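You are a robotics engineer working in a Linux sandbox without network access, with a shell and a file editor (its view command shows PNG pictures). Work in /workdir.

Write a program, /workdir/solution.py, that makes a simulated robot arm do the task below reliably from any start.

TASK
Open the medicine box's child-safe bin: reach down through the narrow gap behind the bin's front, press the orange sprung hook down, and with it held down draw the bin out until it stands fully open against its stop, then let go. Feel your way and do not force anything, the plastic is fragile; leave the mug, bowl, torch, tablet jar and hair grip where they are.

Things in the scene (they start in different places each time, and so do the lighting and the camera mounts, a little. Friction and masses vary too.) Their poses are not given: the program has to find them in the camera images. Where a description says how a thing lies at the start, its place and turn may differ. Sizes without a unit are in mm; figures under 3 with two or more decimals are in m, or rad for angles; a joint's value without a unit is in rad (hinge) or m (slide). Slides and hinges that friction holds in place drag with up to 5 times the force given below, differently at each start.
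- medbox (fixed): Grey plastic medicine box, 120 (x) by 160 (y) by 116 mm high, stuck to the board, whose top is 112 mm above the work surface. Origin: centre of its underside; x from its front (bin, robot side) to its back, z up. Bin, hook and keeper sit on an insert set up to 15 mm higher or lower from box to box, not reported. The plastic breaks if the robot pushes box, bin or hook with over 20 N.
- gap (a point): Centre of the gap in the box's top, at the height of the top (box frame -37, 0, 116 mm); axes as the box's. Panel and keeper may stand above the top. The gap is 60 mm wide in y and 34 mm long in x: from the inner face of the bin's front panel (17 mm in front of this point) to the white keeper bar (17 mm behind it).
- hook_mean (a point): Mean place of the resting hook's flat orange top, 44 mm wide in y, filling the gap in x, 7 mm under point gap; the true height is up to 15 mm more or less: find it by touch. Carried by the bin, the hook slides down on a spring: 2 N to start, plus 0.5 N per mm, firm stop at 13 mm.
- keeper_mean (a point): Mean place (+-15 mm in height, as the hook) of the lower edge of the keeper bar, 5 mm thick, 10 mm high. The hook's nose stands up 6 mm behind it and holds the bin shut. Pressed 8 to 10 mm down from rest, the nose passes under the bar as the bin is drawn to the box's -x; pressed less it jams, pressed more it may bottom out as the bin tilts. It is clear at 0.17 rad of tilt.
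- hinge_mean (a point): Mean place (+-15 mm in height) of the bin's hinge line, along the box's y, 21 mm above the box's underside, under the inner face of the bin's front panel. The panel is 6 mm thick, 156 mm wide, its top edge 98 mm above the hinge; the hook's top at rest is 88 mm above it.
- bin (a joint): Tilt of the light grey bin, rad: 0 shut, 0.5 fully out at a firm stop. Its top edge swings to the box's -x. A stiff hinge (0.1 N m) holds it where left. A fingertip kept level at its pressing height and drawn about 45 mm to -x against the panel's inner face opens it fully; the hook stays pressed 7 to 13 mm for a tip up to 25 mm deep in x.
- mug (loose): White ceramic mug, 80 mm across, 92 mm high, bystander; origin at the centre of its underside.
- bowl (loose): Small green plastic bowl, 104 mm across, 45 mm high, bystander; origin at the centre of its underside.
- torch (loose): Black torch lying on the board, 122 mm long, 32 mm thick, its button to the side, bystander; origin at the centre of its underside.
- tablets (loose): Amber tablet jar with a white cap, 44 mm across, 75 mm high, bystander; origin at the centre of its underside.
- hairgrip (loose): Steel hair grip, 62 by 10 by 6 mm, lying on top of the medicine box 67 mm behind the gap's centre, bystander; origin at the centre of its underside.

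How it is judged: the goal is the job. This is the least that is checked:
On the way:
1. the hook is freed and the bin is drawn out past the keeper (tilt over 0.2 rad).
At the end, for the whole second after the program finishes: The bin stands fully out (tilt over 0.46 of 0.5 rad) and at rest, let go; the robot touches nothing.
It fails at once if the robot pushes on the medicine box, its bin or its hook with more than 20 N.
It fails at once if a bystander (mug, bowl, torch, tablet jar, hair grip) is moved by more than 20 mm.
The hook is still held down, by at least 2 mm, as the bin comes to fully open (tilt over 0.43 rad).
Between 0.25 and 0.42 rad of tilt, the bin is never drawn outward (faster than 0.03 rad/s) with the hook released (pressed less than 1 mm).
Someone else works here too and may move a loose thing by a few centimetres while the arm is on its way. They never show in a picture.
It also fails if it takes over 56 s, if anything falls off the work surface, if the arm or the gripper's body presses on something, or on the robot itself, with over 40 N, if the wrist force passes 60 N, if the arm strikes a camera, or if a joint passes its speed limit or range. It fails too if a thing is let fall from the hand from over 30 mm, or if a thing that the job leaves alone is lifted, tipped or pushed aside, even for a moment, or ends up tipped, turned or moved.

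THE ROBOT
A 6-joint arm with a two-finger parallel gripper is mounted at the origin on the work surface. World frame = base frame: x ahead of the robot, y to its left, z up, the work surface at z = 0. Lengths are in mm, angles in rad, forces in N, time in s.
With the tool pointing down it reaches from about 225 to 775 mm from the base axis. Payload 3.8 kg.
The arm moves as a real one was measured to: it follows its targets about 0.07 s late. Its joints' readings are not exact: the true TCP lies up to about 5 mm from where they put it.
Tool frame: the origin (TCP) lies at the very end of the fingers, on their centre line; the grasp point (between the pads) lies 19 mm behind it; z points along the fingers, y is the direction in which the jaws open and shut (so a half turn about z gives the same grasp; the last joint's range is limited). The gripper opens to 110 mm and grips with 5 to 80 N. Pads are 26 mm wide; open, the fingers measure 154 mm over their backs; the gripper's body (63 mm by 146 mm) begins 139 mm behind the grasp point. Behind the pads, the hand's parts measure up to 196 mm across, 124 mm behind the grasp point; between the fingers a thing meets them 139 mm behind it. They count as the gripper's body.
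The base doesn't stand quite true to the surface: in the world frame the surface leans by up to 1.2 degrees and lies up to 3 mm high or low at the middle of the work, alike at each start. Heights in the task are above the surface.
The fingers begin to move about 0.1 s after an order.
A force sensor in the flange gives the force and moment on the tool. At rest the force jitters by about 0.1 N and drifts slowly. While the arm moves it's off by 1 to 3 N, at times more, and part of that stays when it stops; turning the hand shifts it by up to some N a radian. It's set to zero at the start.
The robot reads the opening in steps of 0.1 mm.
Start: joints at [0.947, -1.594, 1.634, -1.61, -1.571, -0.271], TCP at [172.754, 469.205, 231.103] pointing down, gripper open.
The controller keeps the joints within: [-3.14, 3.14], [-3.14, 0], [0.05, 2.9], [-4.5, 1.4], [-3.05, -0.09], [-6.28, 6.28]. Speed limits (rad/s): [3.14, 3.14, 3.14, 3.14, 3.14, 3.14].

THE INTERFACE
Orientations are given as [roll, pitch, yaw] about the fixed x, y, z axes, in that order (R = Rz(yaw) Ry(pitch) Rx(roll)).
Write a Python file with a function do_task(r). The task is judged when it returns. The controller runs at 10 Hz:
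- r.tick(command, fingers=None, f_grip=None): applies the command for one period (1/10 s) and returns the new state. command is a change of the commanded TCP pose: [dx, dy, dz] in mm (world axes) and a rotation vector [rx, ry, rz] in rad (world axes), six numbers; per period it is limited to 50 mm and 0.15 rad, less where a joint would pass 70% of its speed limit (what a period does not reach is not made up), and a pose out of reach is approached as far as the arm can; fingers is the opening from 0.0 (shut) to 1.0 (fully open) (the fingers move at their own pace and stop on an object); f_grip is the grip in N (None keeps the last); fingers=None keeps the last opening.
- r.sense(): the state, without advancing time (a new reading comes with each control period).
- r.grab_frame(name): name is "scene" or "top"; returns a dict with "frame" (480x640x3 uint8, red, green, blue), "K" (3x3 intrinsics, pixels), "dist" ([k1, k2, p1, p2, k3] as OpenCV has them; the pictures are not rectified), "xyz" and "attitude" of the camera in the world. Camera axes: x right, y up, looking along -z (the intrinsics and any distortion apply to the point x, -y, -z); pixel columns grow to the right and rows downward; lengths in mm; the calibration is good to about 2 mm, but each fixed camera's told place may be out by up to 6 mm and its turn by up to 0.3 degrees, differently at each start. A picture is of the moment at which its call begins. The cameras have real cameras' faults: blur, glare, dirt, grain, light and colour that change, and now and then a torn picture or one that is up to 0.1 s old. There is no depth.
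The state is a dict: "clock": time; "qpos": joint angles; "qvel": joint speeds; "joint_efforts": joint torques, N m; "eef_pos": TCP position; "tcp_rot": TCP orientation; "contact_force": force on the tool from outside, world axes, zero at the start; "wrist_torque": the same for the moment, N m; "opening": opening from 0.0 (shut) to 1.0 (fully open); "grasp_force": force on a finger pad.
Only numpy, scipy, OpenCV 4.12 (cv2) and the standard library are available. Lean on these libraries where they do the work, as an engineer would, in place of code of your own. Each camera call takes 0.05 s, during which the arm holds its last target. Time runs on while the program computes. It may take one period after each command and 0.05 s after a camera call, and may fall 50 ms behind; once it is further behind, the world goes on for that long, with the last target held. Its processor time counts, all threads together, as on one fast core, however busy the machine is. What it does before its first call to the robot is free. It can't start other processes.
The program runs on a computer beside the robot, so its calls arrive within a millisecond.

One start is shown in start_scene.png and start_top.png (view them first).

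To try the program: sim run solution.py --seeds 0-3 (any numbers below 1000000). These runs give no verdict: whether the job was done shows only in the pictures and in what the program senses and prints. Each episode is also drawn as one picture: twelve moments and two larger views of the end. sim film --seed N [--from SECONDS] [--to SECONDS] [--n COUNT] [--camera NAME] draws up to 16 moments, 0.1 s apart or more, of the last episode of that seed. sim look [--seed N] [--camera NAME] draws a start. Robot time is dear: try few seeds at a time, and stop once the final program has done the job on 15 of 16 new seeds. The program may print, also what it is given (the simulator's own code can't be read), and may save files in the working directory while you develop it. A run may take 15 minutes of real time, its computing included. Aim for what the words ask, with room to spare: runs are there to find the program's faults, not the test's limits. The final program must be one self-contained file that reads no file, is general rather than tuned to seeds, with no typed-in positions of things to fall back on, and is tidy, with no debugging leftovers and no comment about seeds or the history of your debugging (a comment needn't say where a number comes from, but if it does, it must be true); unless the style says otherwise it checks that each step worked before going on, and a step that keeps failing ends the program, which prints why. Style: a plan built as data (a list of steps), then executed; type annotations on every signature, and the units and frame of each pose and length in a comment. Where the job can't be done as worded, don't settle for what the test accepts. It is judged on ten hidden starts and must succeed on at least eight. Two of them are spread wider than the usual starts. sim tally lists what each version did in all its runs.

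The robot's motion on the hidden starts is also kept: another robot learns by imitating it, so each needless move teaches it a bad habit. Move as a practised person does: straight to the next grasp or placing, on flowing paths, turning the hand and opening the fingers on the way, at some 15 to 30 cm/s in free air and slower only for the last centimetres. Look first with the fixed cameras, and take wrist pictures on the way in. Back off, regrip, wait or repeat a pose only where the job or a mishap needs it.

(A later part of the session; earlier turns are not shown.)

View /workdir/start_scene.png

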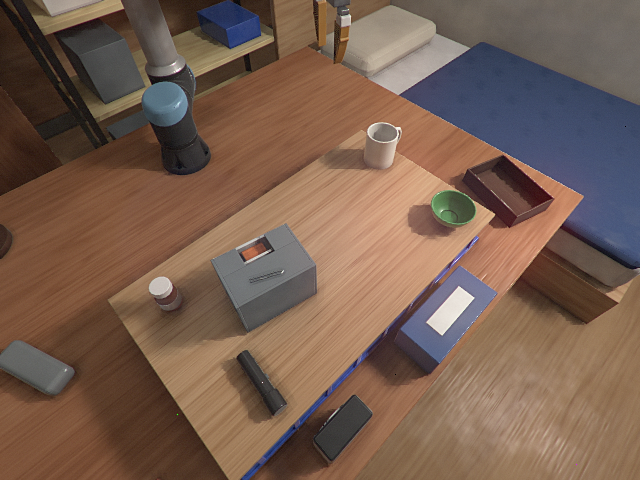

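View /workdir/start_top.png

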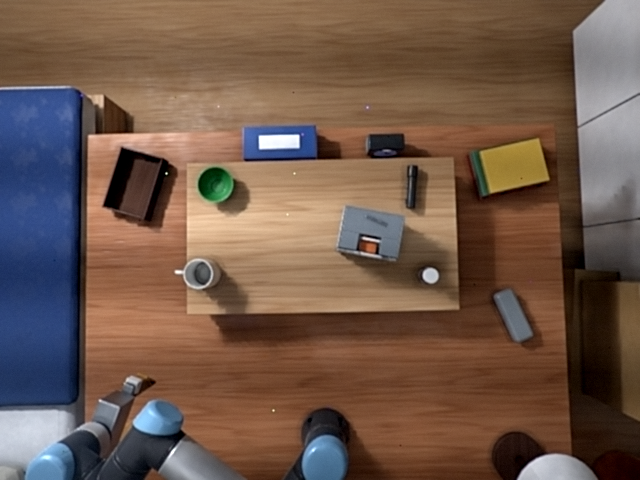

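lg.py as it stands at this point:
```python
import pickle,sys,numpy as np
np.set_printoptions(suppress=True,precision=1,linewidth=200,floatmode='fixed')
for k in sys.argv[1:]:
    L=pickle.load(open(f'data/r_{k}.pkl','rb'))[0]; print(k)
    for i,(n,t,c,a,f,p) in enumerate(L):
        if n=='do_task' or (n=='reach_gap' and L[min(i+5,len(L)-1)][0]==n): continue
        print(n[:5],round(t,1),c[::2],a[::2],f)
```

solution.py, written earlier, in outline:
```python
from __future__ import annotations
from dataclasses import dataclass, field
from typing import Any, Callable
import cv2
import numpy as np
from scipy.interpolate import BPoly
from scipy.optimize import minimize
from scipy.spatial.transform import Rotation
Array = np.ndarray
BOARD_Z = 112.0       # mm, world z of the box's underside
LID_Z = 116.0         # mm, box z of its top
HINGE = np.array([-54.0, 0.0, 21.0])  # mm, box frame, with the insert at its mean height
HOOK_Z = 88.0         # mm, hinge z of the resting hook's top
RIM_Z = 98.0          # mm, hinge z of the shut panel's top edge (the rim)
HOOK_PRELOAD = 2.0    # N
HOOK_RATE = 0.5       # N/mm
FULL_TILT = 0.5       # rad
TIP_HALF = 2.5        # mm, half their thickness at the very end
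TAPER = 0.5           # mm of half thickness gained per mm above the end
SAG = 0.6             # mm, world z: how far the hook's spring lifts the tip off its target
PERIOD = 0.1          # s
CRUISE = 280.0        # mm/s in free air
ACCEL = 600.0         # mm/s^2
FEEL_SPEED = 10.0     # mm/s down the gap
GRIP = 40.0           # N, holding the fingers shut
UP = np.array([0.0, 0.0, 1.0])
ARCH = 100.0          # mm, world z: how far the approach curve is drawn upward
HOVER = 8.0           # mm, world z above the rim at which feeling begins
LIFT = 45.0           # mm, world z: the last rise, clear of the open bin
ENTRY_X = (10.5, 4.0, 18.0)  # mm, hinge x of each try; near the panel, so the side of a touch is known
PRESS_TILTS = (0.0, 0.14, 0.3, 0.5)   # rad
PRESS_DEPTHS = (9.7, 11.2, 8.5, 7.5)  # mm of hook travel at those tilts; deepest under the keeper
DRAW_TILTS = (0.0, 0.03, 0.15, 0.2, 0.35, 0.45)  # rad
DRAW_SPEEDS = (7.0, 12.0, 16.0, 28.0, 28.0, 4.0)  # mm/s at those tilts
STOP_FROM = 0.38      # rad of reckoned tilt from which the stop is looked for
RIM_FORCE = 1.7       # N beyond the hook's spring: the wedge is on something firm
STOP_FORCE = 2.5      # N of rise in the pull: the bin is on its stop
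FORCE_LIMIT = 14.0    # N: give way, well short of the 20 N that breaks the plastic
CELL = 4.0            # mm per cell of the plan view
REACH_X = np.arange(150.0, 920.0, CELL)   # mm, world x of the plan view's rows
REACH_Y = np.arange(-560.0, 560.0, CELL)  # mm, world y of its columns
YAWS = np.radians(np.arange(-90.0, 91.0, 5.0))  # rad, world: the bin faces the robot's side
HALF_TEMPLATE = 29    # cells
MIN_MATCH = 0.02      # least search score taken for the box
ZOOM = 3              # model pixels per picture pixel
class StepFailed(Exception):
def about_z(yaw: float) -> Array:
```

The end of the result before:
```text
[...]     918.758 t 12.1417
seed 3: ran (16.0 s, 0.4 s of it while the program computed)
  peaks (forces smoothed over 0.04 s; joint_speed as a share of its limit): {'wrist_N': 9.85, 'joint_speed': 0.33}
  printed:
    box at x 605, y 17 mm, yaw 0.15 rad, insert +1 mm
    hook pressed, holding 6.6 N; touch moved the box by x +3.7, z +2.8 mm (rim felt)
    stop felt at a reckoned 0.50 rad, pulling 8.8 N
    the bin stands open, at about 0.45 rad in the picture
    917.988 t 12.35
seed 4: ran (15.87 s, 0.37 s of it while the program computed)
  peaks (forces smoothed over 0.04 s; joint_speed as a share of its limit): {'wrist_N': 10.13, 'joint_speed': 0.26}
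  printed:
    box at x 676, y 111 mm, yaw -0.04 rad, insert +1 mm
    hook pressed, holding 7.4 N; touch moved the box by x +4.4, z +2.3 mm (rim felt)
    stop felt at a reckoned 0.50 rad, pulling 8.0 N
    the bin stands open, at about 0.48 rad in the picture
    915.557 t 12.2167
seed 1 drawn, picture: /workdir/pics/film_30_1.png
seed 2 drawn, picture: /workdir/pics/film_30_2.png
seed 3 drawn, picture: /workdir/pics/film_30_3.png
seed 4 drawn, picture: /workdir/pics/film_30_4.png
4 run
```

```bash
cd /workdir; python3 lg.py 902.147 918.758 915.557
cat > tilt.py <<'E'
import pickle,glob,sys,cv2,numpy as np
import solution as S
from solution import *
np.set_printoptions(suppress=True,precision=2,linewidth=200)
class R:
    def __init__(s,d): s.d=d; s.i=0
    def grab_frame(s,n): s.i+=1; return s.d[n][s.i%3]
ims=[]
def rimpts(t,h): return np.array([[-98*np.sin(t)-3*np.cos(t),y,98*np.cos(t)-3*np.sin(t)+h] for y in(-78,78)])+HINGE
import os
for f in sorted(glob.glob('data/r_*.pkl'),key=os.path.getmtime)[-int(sys.argv[1]):]:
    log,end,after,sp,hg,yw=pickle.load(open(f,'rb'))
    c=[d for d in (pickle.load(open(g,'rb')) for g in glob.glob('data/c_%.3f.pkl'%after['top'][0]['xyz'][0]))][0]
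    t0=View(R(c),'top'); tp=BoxFit(t0,sp[:3]).solve(sp[:3],(sp[3],)); tp[3]=sp[3]
    v=View(R(after),'top'); s0=View(R(c),'scene')
    print(f,'top before/after',seen_tilt(t0,tp),seen_tilt(v,tp),'scene',seen_tilt(s0,sp),seen_tilt(View(R({'s':end}),'s'),sp),seen_tilt(View(R(after),'scene'),sp))
    col=[]
    for V,p,fr in((v,tp,after['top']),(s0,sp,end)):
        u=V.project(box_to_world(np.array([[-50.,0,116]]),p))[0].astype(int)-55
        im=cv2.resize(np.median([x['frame'] for x in fr],0).astype(np.uint8)[u[1]:u[1]+110,u[0]:u[0]+110,::-1],None,fx=4,fy=4,interpolation=cv2.INTER_CUBIC)
        for t,cl in((.4,(0,0,255)),(.5,(0,255,0))):
            for q in (V.project(box_to_world(rimpts(t,p[3]),p))-u+.5)*4: cv2.circle(im,tuple(q.astype(int)),2,cl,-1)
        col.append(im)
    ims.append(np.vstack(col))
cv2.imwrite('a.png',np.hstack(ims[:4]))
E
python3 tilt.py 4
```

View /workdir/a.png

```text
902.147
reach 3.3 [  9.0 120.2] [  6.9 126.1] [ 2.0  1.7 -0.4]
reach 3.4 [ 10.1 113.7] [  9.2 117.8] [3.2 1.9 0.4]
reach 3.5 [ 10.4 109.7] [ 10.1 112.2] [ 1.6  2.1 -0.2]
reach 3.6 [ 10.5 107.2] [ 10.4 108.8] [ 2.7  1.9 -0.5]
reach 3.7 [ 10.5 106.0] [ 10.5 106.8] [ 2.1  1.8 -0.2]
press 3.8 [ 10.5 105.0] [ 10.5 105.6] [ 0.6 -0.0 -0.2]
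press 3.9 [ 10.5 104.0] [ 10.5 104.6] [-0.4  0.5  0.3]
press 4.0 [ 10.5 103.0] [ 10.5 103.7] [-0.2  0.1  0.2]
press 4.1 [ 10.5 102.0] [ 10.5 102.6] [0.2 0.1 0.5]
press 4.2 [ 10.5 101.0] [ 10.5 101.7] [-0.2 -0.4  0.3]
press 4.3 [ 10.5 100.0] [ 10.5 100.7] [ 0.2 -0.2  0.3]
press 4.4 [10.5 99.0] [10.5 99.7] [ 0.0 -0.2  0.3]
press 4.5 [10.5 98.0] [10.5 98.7] [ 0.1 -0.2  0.1]
press 4.6 [10.5 97.0] [10.5 97.7] [-0.1 -0.1  0.0]
press 4.7 [10.5 96.0] [10.5 96.7] [-0.1  0.1 -0.1]
press 4.8 [10.5 95.0] [10.5 95.6] [0.2 0.4 0.0]
press 4.9 [10.5 94.0] [10.5 94.7] [ 0.1 -0.0 -0.0]
press 5.0 [10.5 93.0] [10.5 93.7] [ 0.2 -0.2  1.0]
press 5.1 [10.5 92.0] [10.7 92.8] [1.4 0.1 3.0]
press 5.2 [10.5 91.0] [10.9 92.1] [1.4 0.7 6.4]
press 5.3 [11.5 91.4] [11.3 91.8] [0.4 0.5 5.7]
press 5.4 [12.5 91.7] [11.9 91.8] [-1.3  0.2  2.3]
press 5.5 [13.0 90.7] [12.6 91.5] [-1.6 -0.1  3.1]
press 5.6 [13.5 89.7] [13.1 90.6] [-2.1  0.4  3.0]
press 5.7 [14.0 88.7] [13.6 89.6] [-2.5  0.3  3.3]
press 5.8 [14.5 87.7] [14.1 88.6] [-2.7  0.1  3.7]
press 5.9 [15.0 86.7] [14.6 87.6] [-3.2  0.1  4.2]
press 6.0 [15.5 85.7] [15.1 86.7] [-3.2  0.5  4.7]
press 6.1 [16.0 84.7] [15.5 85.7] [-3.4  0.4  5.2]
press 6.2 [16.5 83.7] [16.0 84.7] [-3.9  0.5  5.9]
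press 6.3 [17.0 82.7] [16.5 83.8] [-4.4  0.3  5.7]
press 6.4 [17.4 82.0] [17.0 82.9] [-4.5  0.3  6.7]
draw_ 6.5 [13.2 77.7] [13.4 78.1] [-3.9  0.0  6.7]
draw_ 6.6 [12.5 77.7] [13.0 78.3] [-1.0  0.0  6.6]
draw_ 6.7 [11.8 77.7] [12.7 78.4] [ 2.0 -0.2  6.6]
draw_ 6.8 [11.0 77.7] [12.1 78.5] [3.1 0.0 6.2]
draw_ 6.9 [10.0 77.8] [11.3 78.6] [2.9 0.3 6.3]
draw_ 7.0 [ 8.9 77.8] [10.3 78.6] [ 3.7 -0.2  6.8]
draw_ 7.1 [ 7.7 77.8] [ 9.2 78.6] [3.0 0.3 7.0]
draw_ 7.2 [ 6.5 77.7] [ 8.0 78.6] [3.5 0.2 6.8]
draw_ 7.3 [ 5.2 77.7] [ 6.7 78.6] [ 3.0 -0.5  7.3]
draw_ 7.4 [ 3.8 77.6] [ 5.4 78.5] [ 2.8 -0.3  6.9]
draw_ 7.5 [ 2.5 77.5] [ 4.0 78.4] [ 2.6 -0.1  7.5]
draw_ 7.6 [ 1.0 77.4] [ 2.7 78.3] [2.9 0.3 6.1]
draw_ 7.7 [-0.4 77.2] [ 1.2 78.1] [ 4.2 -0.2  5.9]
draw_ 7.8 [-1.9 77.2] [-0.2 77.9] [ 4.8 -0.4  4.8]
draw_ 7.9 [-3.5 77.3] [-1.9 78.0] [ 1.9 -0.1  7.3]
draw_ 8.0 [-5.3 77.5] [-3.5 78.2] [2.6 0.1 7.9]
draw_ 8.1 [-7.4 77.6] [-5.5 78.3] [2.2 0.1 7.6]
draw_ 8.2 [-10.0  77.7] [-7.8 78.5] [2.4 0.5 6.5]
draw_ 8.3 [-12.8  77.8] [-10.5  78.5] [ 1.2 -0.2  7.0]
draw_ 8.4 [-15.5  77.7] [-13.2  78.5] [ 1.6 -0.1  7.4]
draw_ 8.5 [-18.2  77.6] [-16.0  78.4] [0.7 0.0 7.0]
draw_ 8.6 [-20.9  77.2] [-18.7  78.1] [1.0 0.2 6.4]
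draw_ 8.7 [-23.5  76.6] [-21.4  77.7] [ 0.5 -0.2  6.3]
draw_ 8.8 [-26.2  75.9] [-24.1  77.0] [ 0.3 -0.7  6.8]
draw_ 8.9 [-28.2  75.4] [-26.5  76.4] [-0.5 -0.0  6.4]
draw_ 9.0 [-29.7  74.9] [-28.4  75.8] [-0.1 -0.7  6.0]
draw_ 9.1 [-30.9  74.5] [-29.9  75.4] [-0.3 -0.8  6.5]
draw_ 9.2 [-31.8  74.2] [-30.9  75.0] [ 0.5 -0.3  6.9]
draw_ 9.3 [-32.5  74.0] [-31.7  74.7] [0.2 0.3 6.4]
draw_ 9.4 [-33.0  73.8] [-32.3  74.5] [0.2 0.3 6.4]
draw_ 9.5 [-33.4  73.6] [-32.8  74.3] [0.3 0.1 6.6]
draw_ 9.6 [-33.8  73.5] [-33.2  74.2] [0.4 0.3 6.7]
draw_ 9.7 [-34.1  73.4] [-33.6  74.0] [ 0.6 -0.0  6.6]
draw_ 9.8 [-34.5  73.2] [-33.9  73.9] [0.4 0.2 6.7]
draw_ 9.9 [-34.8  73.1] [-34.3  73.8] [-0.1 -0.0  6.3]
draw_ 10.0 [-35.2  72.9] [-34.6  73.6] [0.2 0.4 6.1]
draw_ 10.1 [-35.5  72.8] [-35.0  73.5] [ 0.2 -0.1  6.1]
draw_ 10.2 [-35.9  72.7] [-35.4  73.3] [ 0.6 -0.1  6.1]
draw_ 10.3 [-36.3  72.5] [-35.7  73.2] [ 0.4 -0.3  6.3]
draw_ 10.4 [-36.6  72.4] [-36.1  73.0] [0.5 0.2 6.1]
draw_ 10.5 [-37.0  72.2] [-36.4  72.9] [ 0.5 -0.2  6.5]
draw_ 10.6 [-37.3  72.1] [-36.8  72.7] [0.8 0.3 6.2]
draw_ 10.7 [-37.7  71.9] [-37.1  72.6] [1.3 0.1 6.5]
draw_ 10.8 [-38.0  71.7] [-37.2  72.6] [3.6 0.3 6.8]
let_g 10.9 [-37.6  72.0] [-37.1  72.6] [3.3 0.1 6.3]
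let_g 11.0 [-38.2  73.3] [-37.4  73.1] [1.9 0.2 6.0]
let_g 11.1 [-39.4  76.1] [-38.3  74.8] [ 1.3 -0.0  4.6]
let_g 11.2 [-41.1  79.7] [-39.8  77.7] [0.4 0.2 3.0]
let_g 11.3 [-43.5  87.3] [-42.0  82.5] [ 0.4  1.3 -0.5]
let_g 11.4 [-45.6 101.2] [-44.3  92.1] [ 0.5  0.2 -1.9]
let_g 11.5 [-46.8 118.0] [-46.0 107.0] [ 0.0 -0.8 -0.9]
let_g 11.6 [-47.1 128.2] [-46.7 121.5] [-1.3  0.0 -0.1]
let_g 11.7 [-47.2 134.3] [-47.0 130.3] [-0.2 -0.9  0.1]
let_g 11.8 [-47.2 137.9] [-47.1 135.6] [-0.0  0.0 -0.2]
let_g 11.9 [-47.2 138.4] [-47.1 138.1] [-0.3  0.2 -0.1]
let_g 12.0 [-47.2 138.4] [-47.1 138.4] [ 0.1 -0.3 -0.3]
918.758
reach 2.9 [  8.0 121.2] [  4.6 127.7] [-0.7  0.2 -0.6]
reach 3.0 [  9.8 114.3] [  8.5 118.7] [ 1.0 -0.4  0.1]
reach 3.1 [ 10.3 110.0] [  9.9 112.8] [ 0.5  0.4 -0.1]
reach 3.2 [ 10.5 107.4] [ 10.3 109.1] [0.1 0.1 0.3]
reach 3.3 [ 10.5 106.0] [ 10.5 106.9] [ 0.4 -0.0  0.1]
press 3.4 [ 10.5 105.0] [ 10.5 105.6] [ 0.2 -0.2  0.4]
press 3.5 [ 10.5 104.0] [ 10.5 104.7] [-0.3 -0.2  0.1]
press 3.6 [ 10.5 103.0] [ 10.5 103.7] [ 0.2 -0.2  0.2]
press 3.7 [ 10.5 102.0] [ 10.5 102.6] [-0.1  0.1  0.4]
press 3.8 [ 10.5 101.0] [ 10.5 101.7] [-0.3  0.1  0.2]
press 3.9 [ 10.5 100.0] [ 10.5 100.7] [-0.2  0.4  0.3]
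press 4.0 [10.5 99.0] [10.5 99.7] [ 0.0  0.2 -0.2]
press 4.1 [10.5 98.0] [10.5 98.7] [ 0.3 -0.1  0.2]
press 4.2 [10.5 97.0] [10.5 97.7] [-0.4  0.2  0.3]
press 4.3 [10.5 96.0] [10.5 96.7] [ 0.0  0.4 -0.3]
press 4.4 [10.5 95.0] [10.5 95.7] [-0.1 -0.2  0.1]
press 4.5 [10.5 94.0] [10.5 94.7] [0.0 0.7 0.2]
press 4.6 [10.5 93.0] [10.5 93.7] [-0.1  0.1 -0.1]
press 4.7 [10.5 92.0] [10.5 92.7] [ 0.3 -0.1  0.4]
press 4.8 [10.5 91.0] [10.5 91.7] [ 0.2  0.3 -0.2]
press 4.9 [10.5 90.0] [10.5 90.7] [-0.1 -0.5  1.7]
press 5.0 [10.5 89.0] [10.6 89.8] [-0.7 -0.2  1.8]
press 5.1 [10.5 88.0] [10.6 88.9] [-0.4 -0.2  2.3]
press 5.2 [10.5 87.0] [10.6 87.9] [-0.4 -0.3  2.8]
press 5.3 [10.5 86.0] [10.6 86.9] [-1.0 -0.2  3.4]
press 5.4 [10.5 85.0] [10.6 86.0] [-1.3 -0.3  3.8]
press 5.5 [10.5 84.0] [10.7 85.0] [-1.0 -0.2  5.3]
press 5.6 [10.5 83.0] [10.8 84.2] [-1.0 -0.2  7.6]
press 5.7 [11.5 83.4] [11.1 83.9] [-2.5 -0.3  8.0]
press 5.8 [12.5 83.7] [11.7 83.9] [-4.0 -0.2  4.7]
press 5.9 [13.0 82.7] [12.5 83.7] [-4.0 -0.5  5.5]
press 6.0 [13.5 81.7] [13.0 82.7] [-4.5 -0.2  5.6]
press 6.1 [14.0 80.7] [13.5 81.7] [-5.0  0.0  5.9]
press 6.2 [14.5 79.7] [14.0 80.7] [-5.2 -0.1  6.6]
draw_ 6.3 [13.2 77.7] [13.4 78.2] [-4.2 -0.1  6.7]
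draw_ 6.4 [12.5 77.7] [13.0 78.2] [-1.8 -0.1  6.3]
draw_ 6.5 [11.8 77.7] [12.6 78.3] [0.6 0.0 6.8]
draw_ 6.6 [11.0 77.7] [12.2 78.5] [3.4 0.3 6.5]
draw_ 6.7 [10.0 77.8] [11.7 78.7] [5.7 0.3 6.0]
draw_ 6.8 [ 8.9 77.8] [10.7 78.7] [6.2 0.8 5.9]
draw_ 6.9 [ 7.7 77.8] [ 9.6 78.7] [6.5 0.5 6.8]
draw_ 7.0 [ 6.5 77.7] [ 8.4 78.7] [5.9 0.1 6.9]
draw_ 7.1 [ 5.2 77.7] [ 7.1 78.7] [5.8 0.2 6.5]
draw_ 7.2 [ 3.8 77.6] [ 5.8 78.6] [6.2 0.3 6.9]
draw_ 7.3 [ 2.4 77.5] [ 4.5 78.5] [ 5.1 -0.1  7.1]
draw_ 7.4 [ 1.0 77.4] [ 3.1 78.4] [5.1 0.4 7.0]
draw_ 7.5 [-0.4 77.2] [ 1.6 78.3] [5.4 0.4 7.3]
draw_ 7.6 [-2.0 77.2] [ 0.1 78.2] [5.3 0.1 7.7]
draw_ 7.7 [-3.5 77.3] [-1.4 78.2] [ 4.8 -0.1  7.3]
draw_ 7.8 [-5.3 77.5] [-3.1 78.3] [4.6 0.3 7.0]
draw_ 7.9 [-7.5 77.6] [-5.1 78.5] [ 4.8 -0.6  6.9]
draw_ 8.0 [-10.1  77.7] [-7.4 78.6] [4.3 0.0 7.1]
draw_ 8.1 [-12.8  77.8] [-10.1  78.6] [4.0 0.3 7.9]
draw_ 8.2 [-15.5  77.7] [-12.8  78.6] [ 4.6 -0.0  6.7]
draw_ 8.3 [-18.2  77.6] [-15.6  78.5] [3.5 0.2 6.5]
draw_ 8.4 [-20.9  77.2] [-18.3  78.3] [4.0 0.0 6.3]
draw_ 8.5 [-23.6  76.6] [-21.0  77.8] [ 4.0 -0.5  6.4]
draw_ 8.6 [-26.2  75.9] [-23.7  77.1] [ 3.4 -0.3  5.7]
draw_ 8.7 [-28.2  75.4] [-26.1  76.5] [ 2.7 -0.6  6.3]
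draw_ 8.8 [-29.7  74.9] [-28.0  75.9] [ 2.8 -0.4  6.8]
draw_ 8.9 [-30.9  74.5] [-29.5  75.5] [ 2.5 -0.0  6.6]
draw_ 9.0 [-31.8  74.2] [-30.5  75.1] [ 2.1 -0.1  6.6]
draw_ 9.1 [-32.5  74.0] [-31.4  74.8] [ 2.3 -0.5  6.4]
draw_ 9.2 [-33.0  73.8] [-32.0  74.6] [ 2.5 -0.2  6.3]
draw_ 9.3 [-33.4  73.6] [-32.5  74.4] [ 2.5 -0.4  6.2]
draw_ 9.4 [-33.8  73.5] [-32.9  74.3] [ 2.5 -0.2  6.7]
draw_ 9.5 [-34.1  73.4] [-33.3  74.1] [ 2.0 -0.4  6.4]
draw_ 9.6 [-34.5  73.2] [-33.6  74.0] [ 1.9 -0.5  6.4]
draw_ 9.7 [-34.8  73.1] [-34.0  73.9] [ 2.1 -0.3  6.5]
draw_ 9.8 [-35.2  72.9] [-34.3  73.7] [ 1.9 -0.3  6.9]
draw_ 9.9 [-35.5  72.8] [-34.7  73.6] [ 1.8 -0.1  6.3]
draw_ 10.0 [-35.9  72.7] [-35.1  73.4] [ 1.8 -0.1  6.5]
draw_ 10.1 [-36.3  72.5] [-35.4  73.3] [ 2.1 -0.5  6.7]
draw_ 10.2 [-36.6  72.4] [-35.8  73.1] [ 1.8 -0.5  6.4]
draw_ 10.3 [-37.0  72.2] [-36.1  73.0] [ 1.8 -0.4  5.9]
draw_ 10.4 [-37.3  72.1] [-36.5  72.8] [ 1.8 -0.1  6.4]
draw_ 10.5 [-37.7  71.9] [-36.8  72.7] [ 1.6 -0.6  6.0]
draw_ 10.6 [-38.0  71.7] [-37.2  72.5] [ 1.8 -0.5  6.5]
draw_ 10.7 [-38.4  71.6] [-37.5  72.4] [ 3.0 -0.1  7.1]
draw_ 10.8 [-38.7  71.4] [-37.6  72.3] [ 4.4 -0.2  7.3]
let_g 10.9 [-38.2  71.6] [-37.6  72.4] [ 4.0 -0.3  6.8]
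let_g 11.0 [-38.8  73.0] [-37.8  72.8] [ 2.9 -0.3  5.8]
let_g 11.1 [-40.0  75.8] [-38.7  74.6] [ 1.3 -0.0  4.8]
let_g 11.2 [-41.7  79.4] [-40.3  77.4] [ 0.5 -0.1  3.1]
let_g 11.3 [-44.1  87.0] [-42.6  82.2] [-0.6  0.1 -0.9]
let_g 11.4 [-46.2 100.8] [-45.0  91.9] [-0.7 -1.1 -1.7]
let_g 11.5 [-47.4 117.7] [-46.6 106.7] [-0.5 -0.5 -1.8]
let_g 11.6 [-47.7 127.9] [-47.3 121.2] [ 0.2  0.3 -0.7]
let_g 11.7 [-47.8 134.0] [-47.5 130.0] [-0.4 -0.5 -0.6]
let_g 11.8 [-47.8 137.6] [-47.7 135.3] [-0.1  0.0  0.0]
let_g 11.9 [-47.8 138.1] [-47.7 137.8] [-0.2 -0.3 -0.7]
let_g 12.0 [-47.8 138.1] [-47.7 138.1] [-0.3 -0.2 -0.5]
915.557
reach 3.2 [  8.8 117.9] [  6.2 123.3] [ 2.0 -1.1  0.6]
reach 3.3 [ 10.0 112.2] [  9.1 115.7] [ 1.8 -0.7 -0.2]
reach 3.4 [ 10.4 108.8] [ 10.1 110.9] [ 1.9 -0.1  0.4]
reach 3.5 [ 10.5 106.7] [ 10.4 108.0] [ 1.6 -0.7 -0.2]
reach 3.6 [ 10.5 106.0] [ 10.5 106.4] [ 1.6 -0.4  0.5]
press 3.7 [ 10.5 105.0] [ 10.5 105.6] [-0.5 -0.1 -0.4]
press 3.8 [ 10.5 104.0] [ 10.5 104.7] [-0.4  0.2 -0.1]
press 3.9 [ 10.5 103.0] [ 10.5 103.6] [-0.6 -0.1  0.2]
press 4.0 [ 10.5 102.0] [ 10.5 102.7] [-0.4 -0.1 -0.1]
press 4.1 [ 10.5 101.0] [ 10.5 101.7] [-0.5 -0.1 -0.3]
press 4.2 [ 10.5 100.0] [ 10.5 100.7] [-0.4 -0.7  0.5]
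press 4.3 [10.5 99.0] [10.5 99.6] [-0.0 -0.2 -0.3]
press 4.4 [10.5 98.0] [10.5 98.7] [ 0.1 -0.3 -0.0]
press 4.5 [10.5 97.0] [10.5 97.7] [-0.1  0.1 -0.2]
press 4.6 [10.5 96.0] [10.5 96.7] [-0.0  0.2 -0.1]
press 4.7 [10.5 95.0] [10.5 95.7] [ 0.1 -0.1 -0.1]
press 4.8 [10.5 94.0] [10.5 94.6] [ 0.0 -0.3  0.6]
press 4.9 [10.5 93.0] [10.6 93.7] [1.1 0.4 1.6]
press 5.0 [10.5 92.0] [10.8 92.9] [1.3 0.3 3.1]
press 5.1 [10.5 91.0] [11.0 92.2] [2.3 0.6 4.5]
press 5.2 [10.5 90.0] [11.2 91.4] [3.9 0.3 6.3]
press 5.3 [11.5 90.4] [11.6 91.1] [ 3.0 -0.0  5.2]
press 5.4 [12.5 90.6] [12.1 90.9] [0.5 0.4 1.3]
press 5.5 [13.0 89.6] [12.7 90.4] [-0.0  0.2  0.5]
press 5.6 [13.5 88.6] [13.2 89.3] [0.3 0.3 0.9]
press 5.7 [14.0 87.6] [13.8 88.4] [ 0.3 -0.1  0.9]
press 5.8 [14.5 86.6] [14.2 87.5] [-1.1  0.1  3.2]
press 5.9 [15.0 85.6] [14.7 86.6] [-1.0 -0.2  3.3]
press 6.0 [15.5 84.6] [15.2 85.6] [-1.4 -0.2  3.9]
press 6.1 [16.0 83.6] [15.7 84.7] [-1.6  0.1  4.5]
press 6.2 [16.5 82.6] [16.2 83.8] [-1.9  0.2  5.0]
press 6.3 [17.0 81.6] [16.7 82.8] [-1.9 -0.1  6.2]
press 6.4 [17.5 80.6] [17.2 81.9] [-2.8 -0.3  7.1]
press 6.5 [18.0 79.6] [17.7 80.9] [-3.0 -0.4  7.4]
draw_ 6.6 [12.9 77.7] [13.4 78.2] [-1.2  0.1  8.0]
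draw_ 6.7 [12.2 77.7] [13.1 78.5] [ 2.4 -0.1  6.4]
draw_ 6.8 [11.4 77.7] [12.7 78.6] [5.8 0.1 5.9]
draw_ 6.9 [10.6 77.8] [12.1 78.7] [5.9 0.1 5.6]
draw_ 7.0 [ 9.6 77.8] [11.2 78.6] [6.2 0.1 5.4]
draw_ 7.1 [ 8.4 77.8] [10.2 78.6] [7.4 0.1 3.8]
draw_ 7.2 [ 7.2 77.8] [ 9.1 78.5] [8.9 0.2 2.5]
draw_ 7.3 [ 5.9 77.7] [ 7.9 78.4] [9.5 0.6 2.5]
draw_ 7.4 [ 4.6 77.7] [ 6.7 78.4] [10.2  0.7  2.1]
draw_ 7.5 [ 3.3 77.6] [ 5.3 78.3] [10.3  0.8  1.4]
draw_ 7.6 [ 1.9 77.5] [ 3.9 78.2] [9.7 0.6 1.9]
draw_ 7.7 [ 0.4 77.3] [ 2.5 78.1] [9.8 0.7 1.2]
draw_ 7.8 [-1.1 77.2] [ 1.1 77.9] [10.0  0.3  1.5]
draw_ 7.9 [-2.6 77.2] [-0.4 77.8] [10.8  0.5  0.4]
draw_ 8.0 [-4.2 77.4] [-2.3 78.1] [5.6 0.5 5.5]
draw_ 8.1 [-6.1 77.5] [-4.0 78.3] [ 5.5 -0.1  5.4]
draw_ 8.2 [-8.4 77.7] [-6.0 78.5] [ 5.5 -0.4  5.5]
draw_ 8.3 [-11.2  77.8] [-8.5 78.5] [5.2 0.6 5.5]
draw_ 8.4 [-13.9  77.8] [-11.3  78.6] [4.9 0.4 5.1]
draw_ 8.5 [-16.6  77.7] [-14.0  78.6] [4.2 0.6 5.1]
draw_ 8.6 [-19.3  77.5] [-16.7  78.4] [ 4.3 -0.1  4.4]
draw_ 8.7 [-22.0  77.0] [-19.4  78.1] [ 4.9 -0.1  4.9]
draw_ 8.8 [-24.6  76.3] [-22.1  77.5] [4.4 0.1 4.5]
draw_ 8.9 [-27.0  75.7] [-24.7  76.8] [ 4.2 -0.3  4.6]
draw_ 9.0 [-28.8  75.2] [-26.9  76.2] [ 4.8 -0.3  4.8]
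draw_ 9.1 [-30.2  74.7] [-28.6  75.7] [ 4.0 -0.2  4.8]
draw_ 9.2 [-31.3  74.4] [-29.9  75.3] [ 3.7 -0.2  5.4]
draw_ 9.3 [-32.1  74.1] [-30.9  75.0] [ 4.0 -0.2  4.8]
draw_ 9.4 [-32.7  73.9] [-31.6  74.7] [ 3.7 -0.2  4.9]
draw_ 9.5 [-33.2  73.7] [-32.2  74.5] [ 3.8 -0.2  4.7]
draw_ 9.6 [-33.5  73.6] [-32.6  74.3] [ 3.5 -0.6  4.9]
draw_ 9.7 [-33.9  73.4] [-33.0  74.2] [ 4.0 -0.2  5.0]
draw_ 9.8 [-34.2  73.3] [-33.3  74.1] [ 3.5 -0.2  4.7]
draw_ 9.9 [-34.6  73.2] [-33.7  73.9] [ 4.0 -0.7  5.1]
draw_ 10.0 [-35.0  73.0] [-34.1  73.8] [ 4.1 -0.8  4.9]
draw_ 10.1 [-35.3  72.9] [-34.4  73.6] [ 3.6 -0.6  4.2]
draw_ 10.2 [-35.7  72.7] [-34.8  73.5] [ 3.8 -0.3  4.6]
draw_ 10.3 [-36.0  72.6] [-35.1  73.3] [ 3.5 -0.1  4.6]
draw_ 10.4 [-36.4  72.5] [-35.5  73.2] [ 3.6 -0.2  4.6]
draw_ 10.5 [-36.7  72.3] [-35.8  73.1] [ 3.3 -0.4  4.7]
draw_ 10.6 [-37.1  72.2] [-36.2  72.9] [ 3.7 -0.1  4.6]
draw_ 10.7 [-37.4  72.0] [-36.6  72.8] [ 3.5 -0.2  4.7]
draw_ 10.8 [-37.8  71.9] [-36.8  72.6] [ 4.7 -0.3  4.8]
draw_ 10.9 [-38.1  71.7] [-36.9  72.6] [6.2 0.2 5.3]
let_g 11.0 [-37.4  72.0] [-36.9  72.7] [ 5.5 -0.1  4.4]
let_g 11.1 [-38.0  73.4] [-37.1  73.1] [3.3 0.3 4.4]
let_g 11.2 [-39.2  76.2] [-38.0  74.9] [ 2.4 -0.3  3.0]
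let_g 11.3 [-40.9  79.8] [-39.5  77.6] [ 2.6  0.1 -0.1]
let_g 11.4 [-43.3  87.4] [-41.8  82.5] [-1.0  0.4 -0.6]
let_g 11.5 [-45.4 101.2] [-44.2  92.2] [ 0.4 -0.1 -1.3]
let_g 11.6 [-46.6 118.1] [-45.8 107.1] [-0.4 -0.2 -1.3]
let_g 11.7 [-46.9 128.3] [-46.5 121.7] [0.6 0.6 0.0]
let_g 11.8 [-47.0 134.4] [-46.8 130.5] [ 0.1 -0.1 -0.2]
let_g 11.9 [-47.0 138.0] [-46.9 135.7] [-0.1 -0.3  0.1]
let_g 12.0 [-47.0 138.5] [-46.9 138.2] [-0.2 -0.3  0.3]
let_g 12.1 [-47.0 138.5] [-46.9 138.5] [ 0.1  0.3 -0.2]
data/r_917.988.pkl top before/after -0.01000000000000005 0.46999999999999975 scene -5.551115123125783e-17 0.44999999999999973 0.44999999999999973
data/r_915.557.pkl top before/after -0.01000000000000005 0.45999999999999974 scene 0.00999999999999994 0.46999999999999975 0.47999999999999976
data/r_902.147.pkl top before/after -0.01000000000000005 0.4099999999999998 scene -0.03000000000000004 0.3999999999999998 0.4099999999999998
data/r_918.758.pkl top before/after 0.00999999999999994 0.48999999999999977 scene 0.00999999999999994 0.4299999999999997 0.4299999999999997
```

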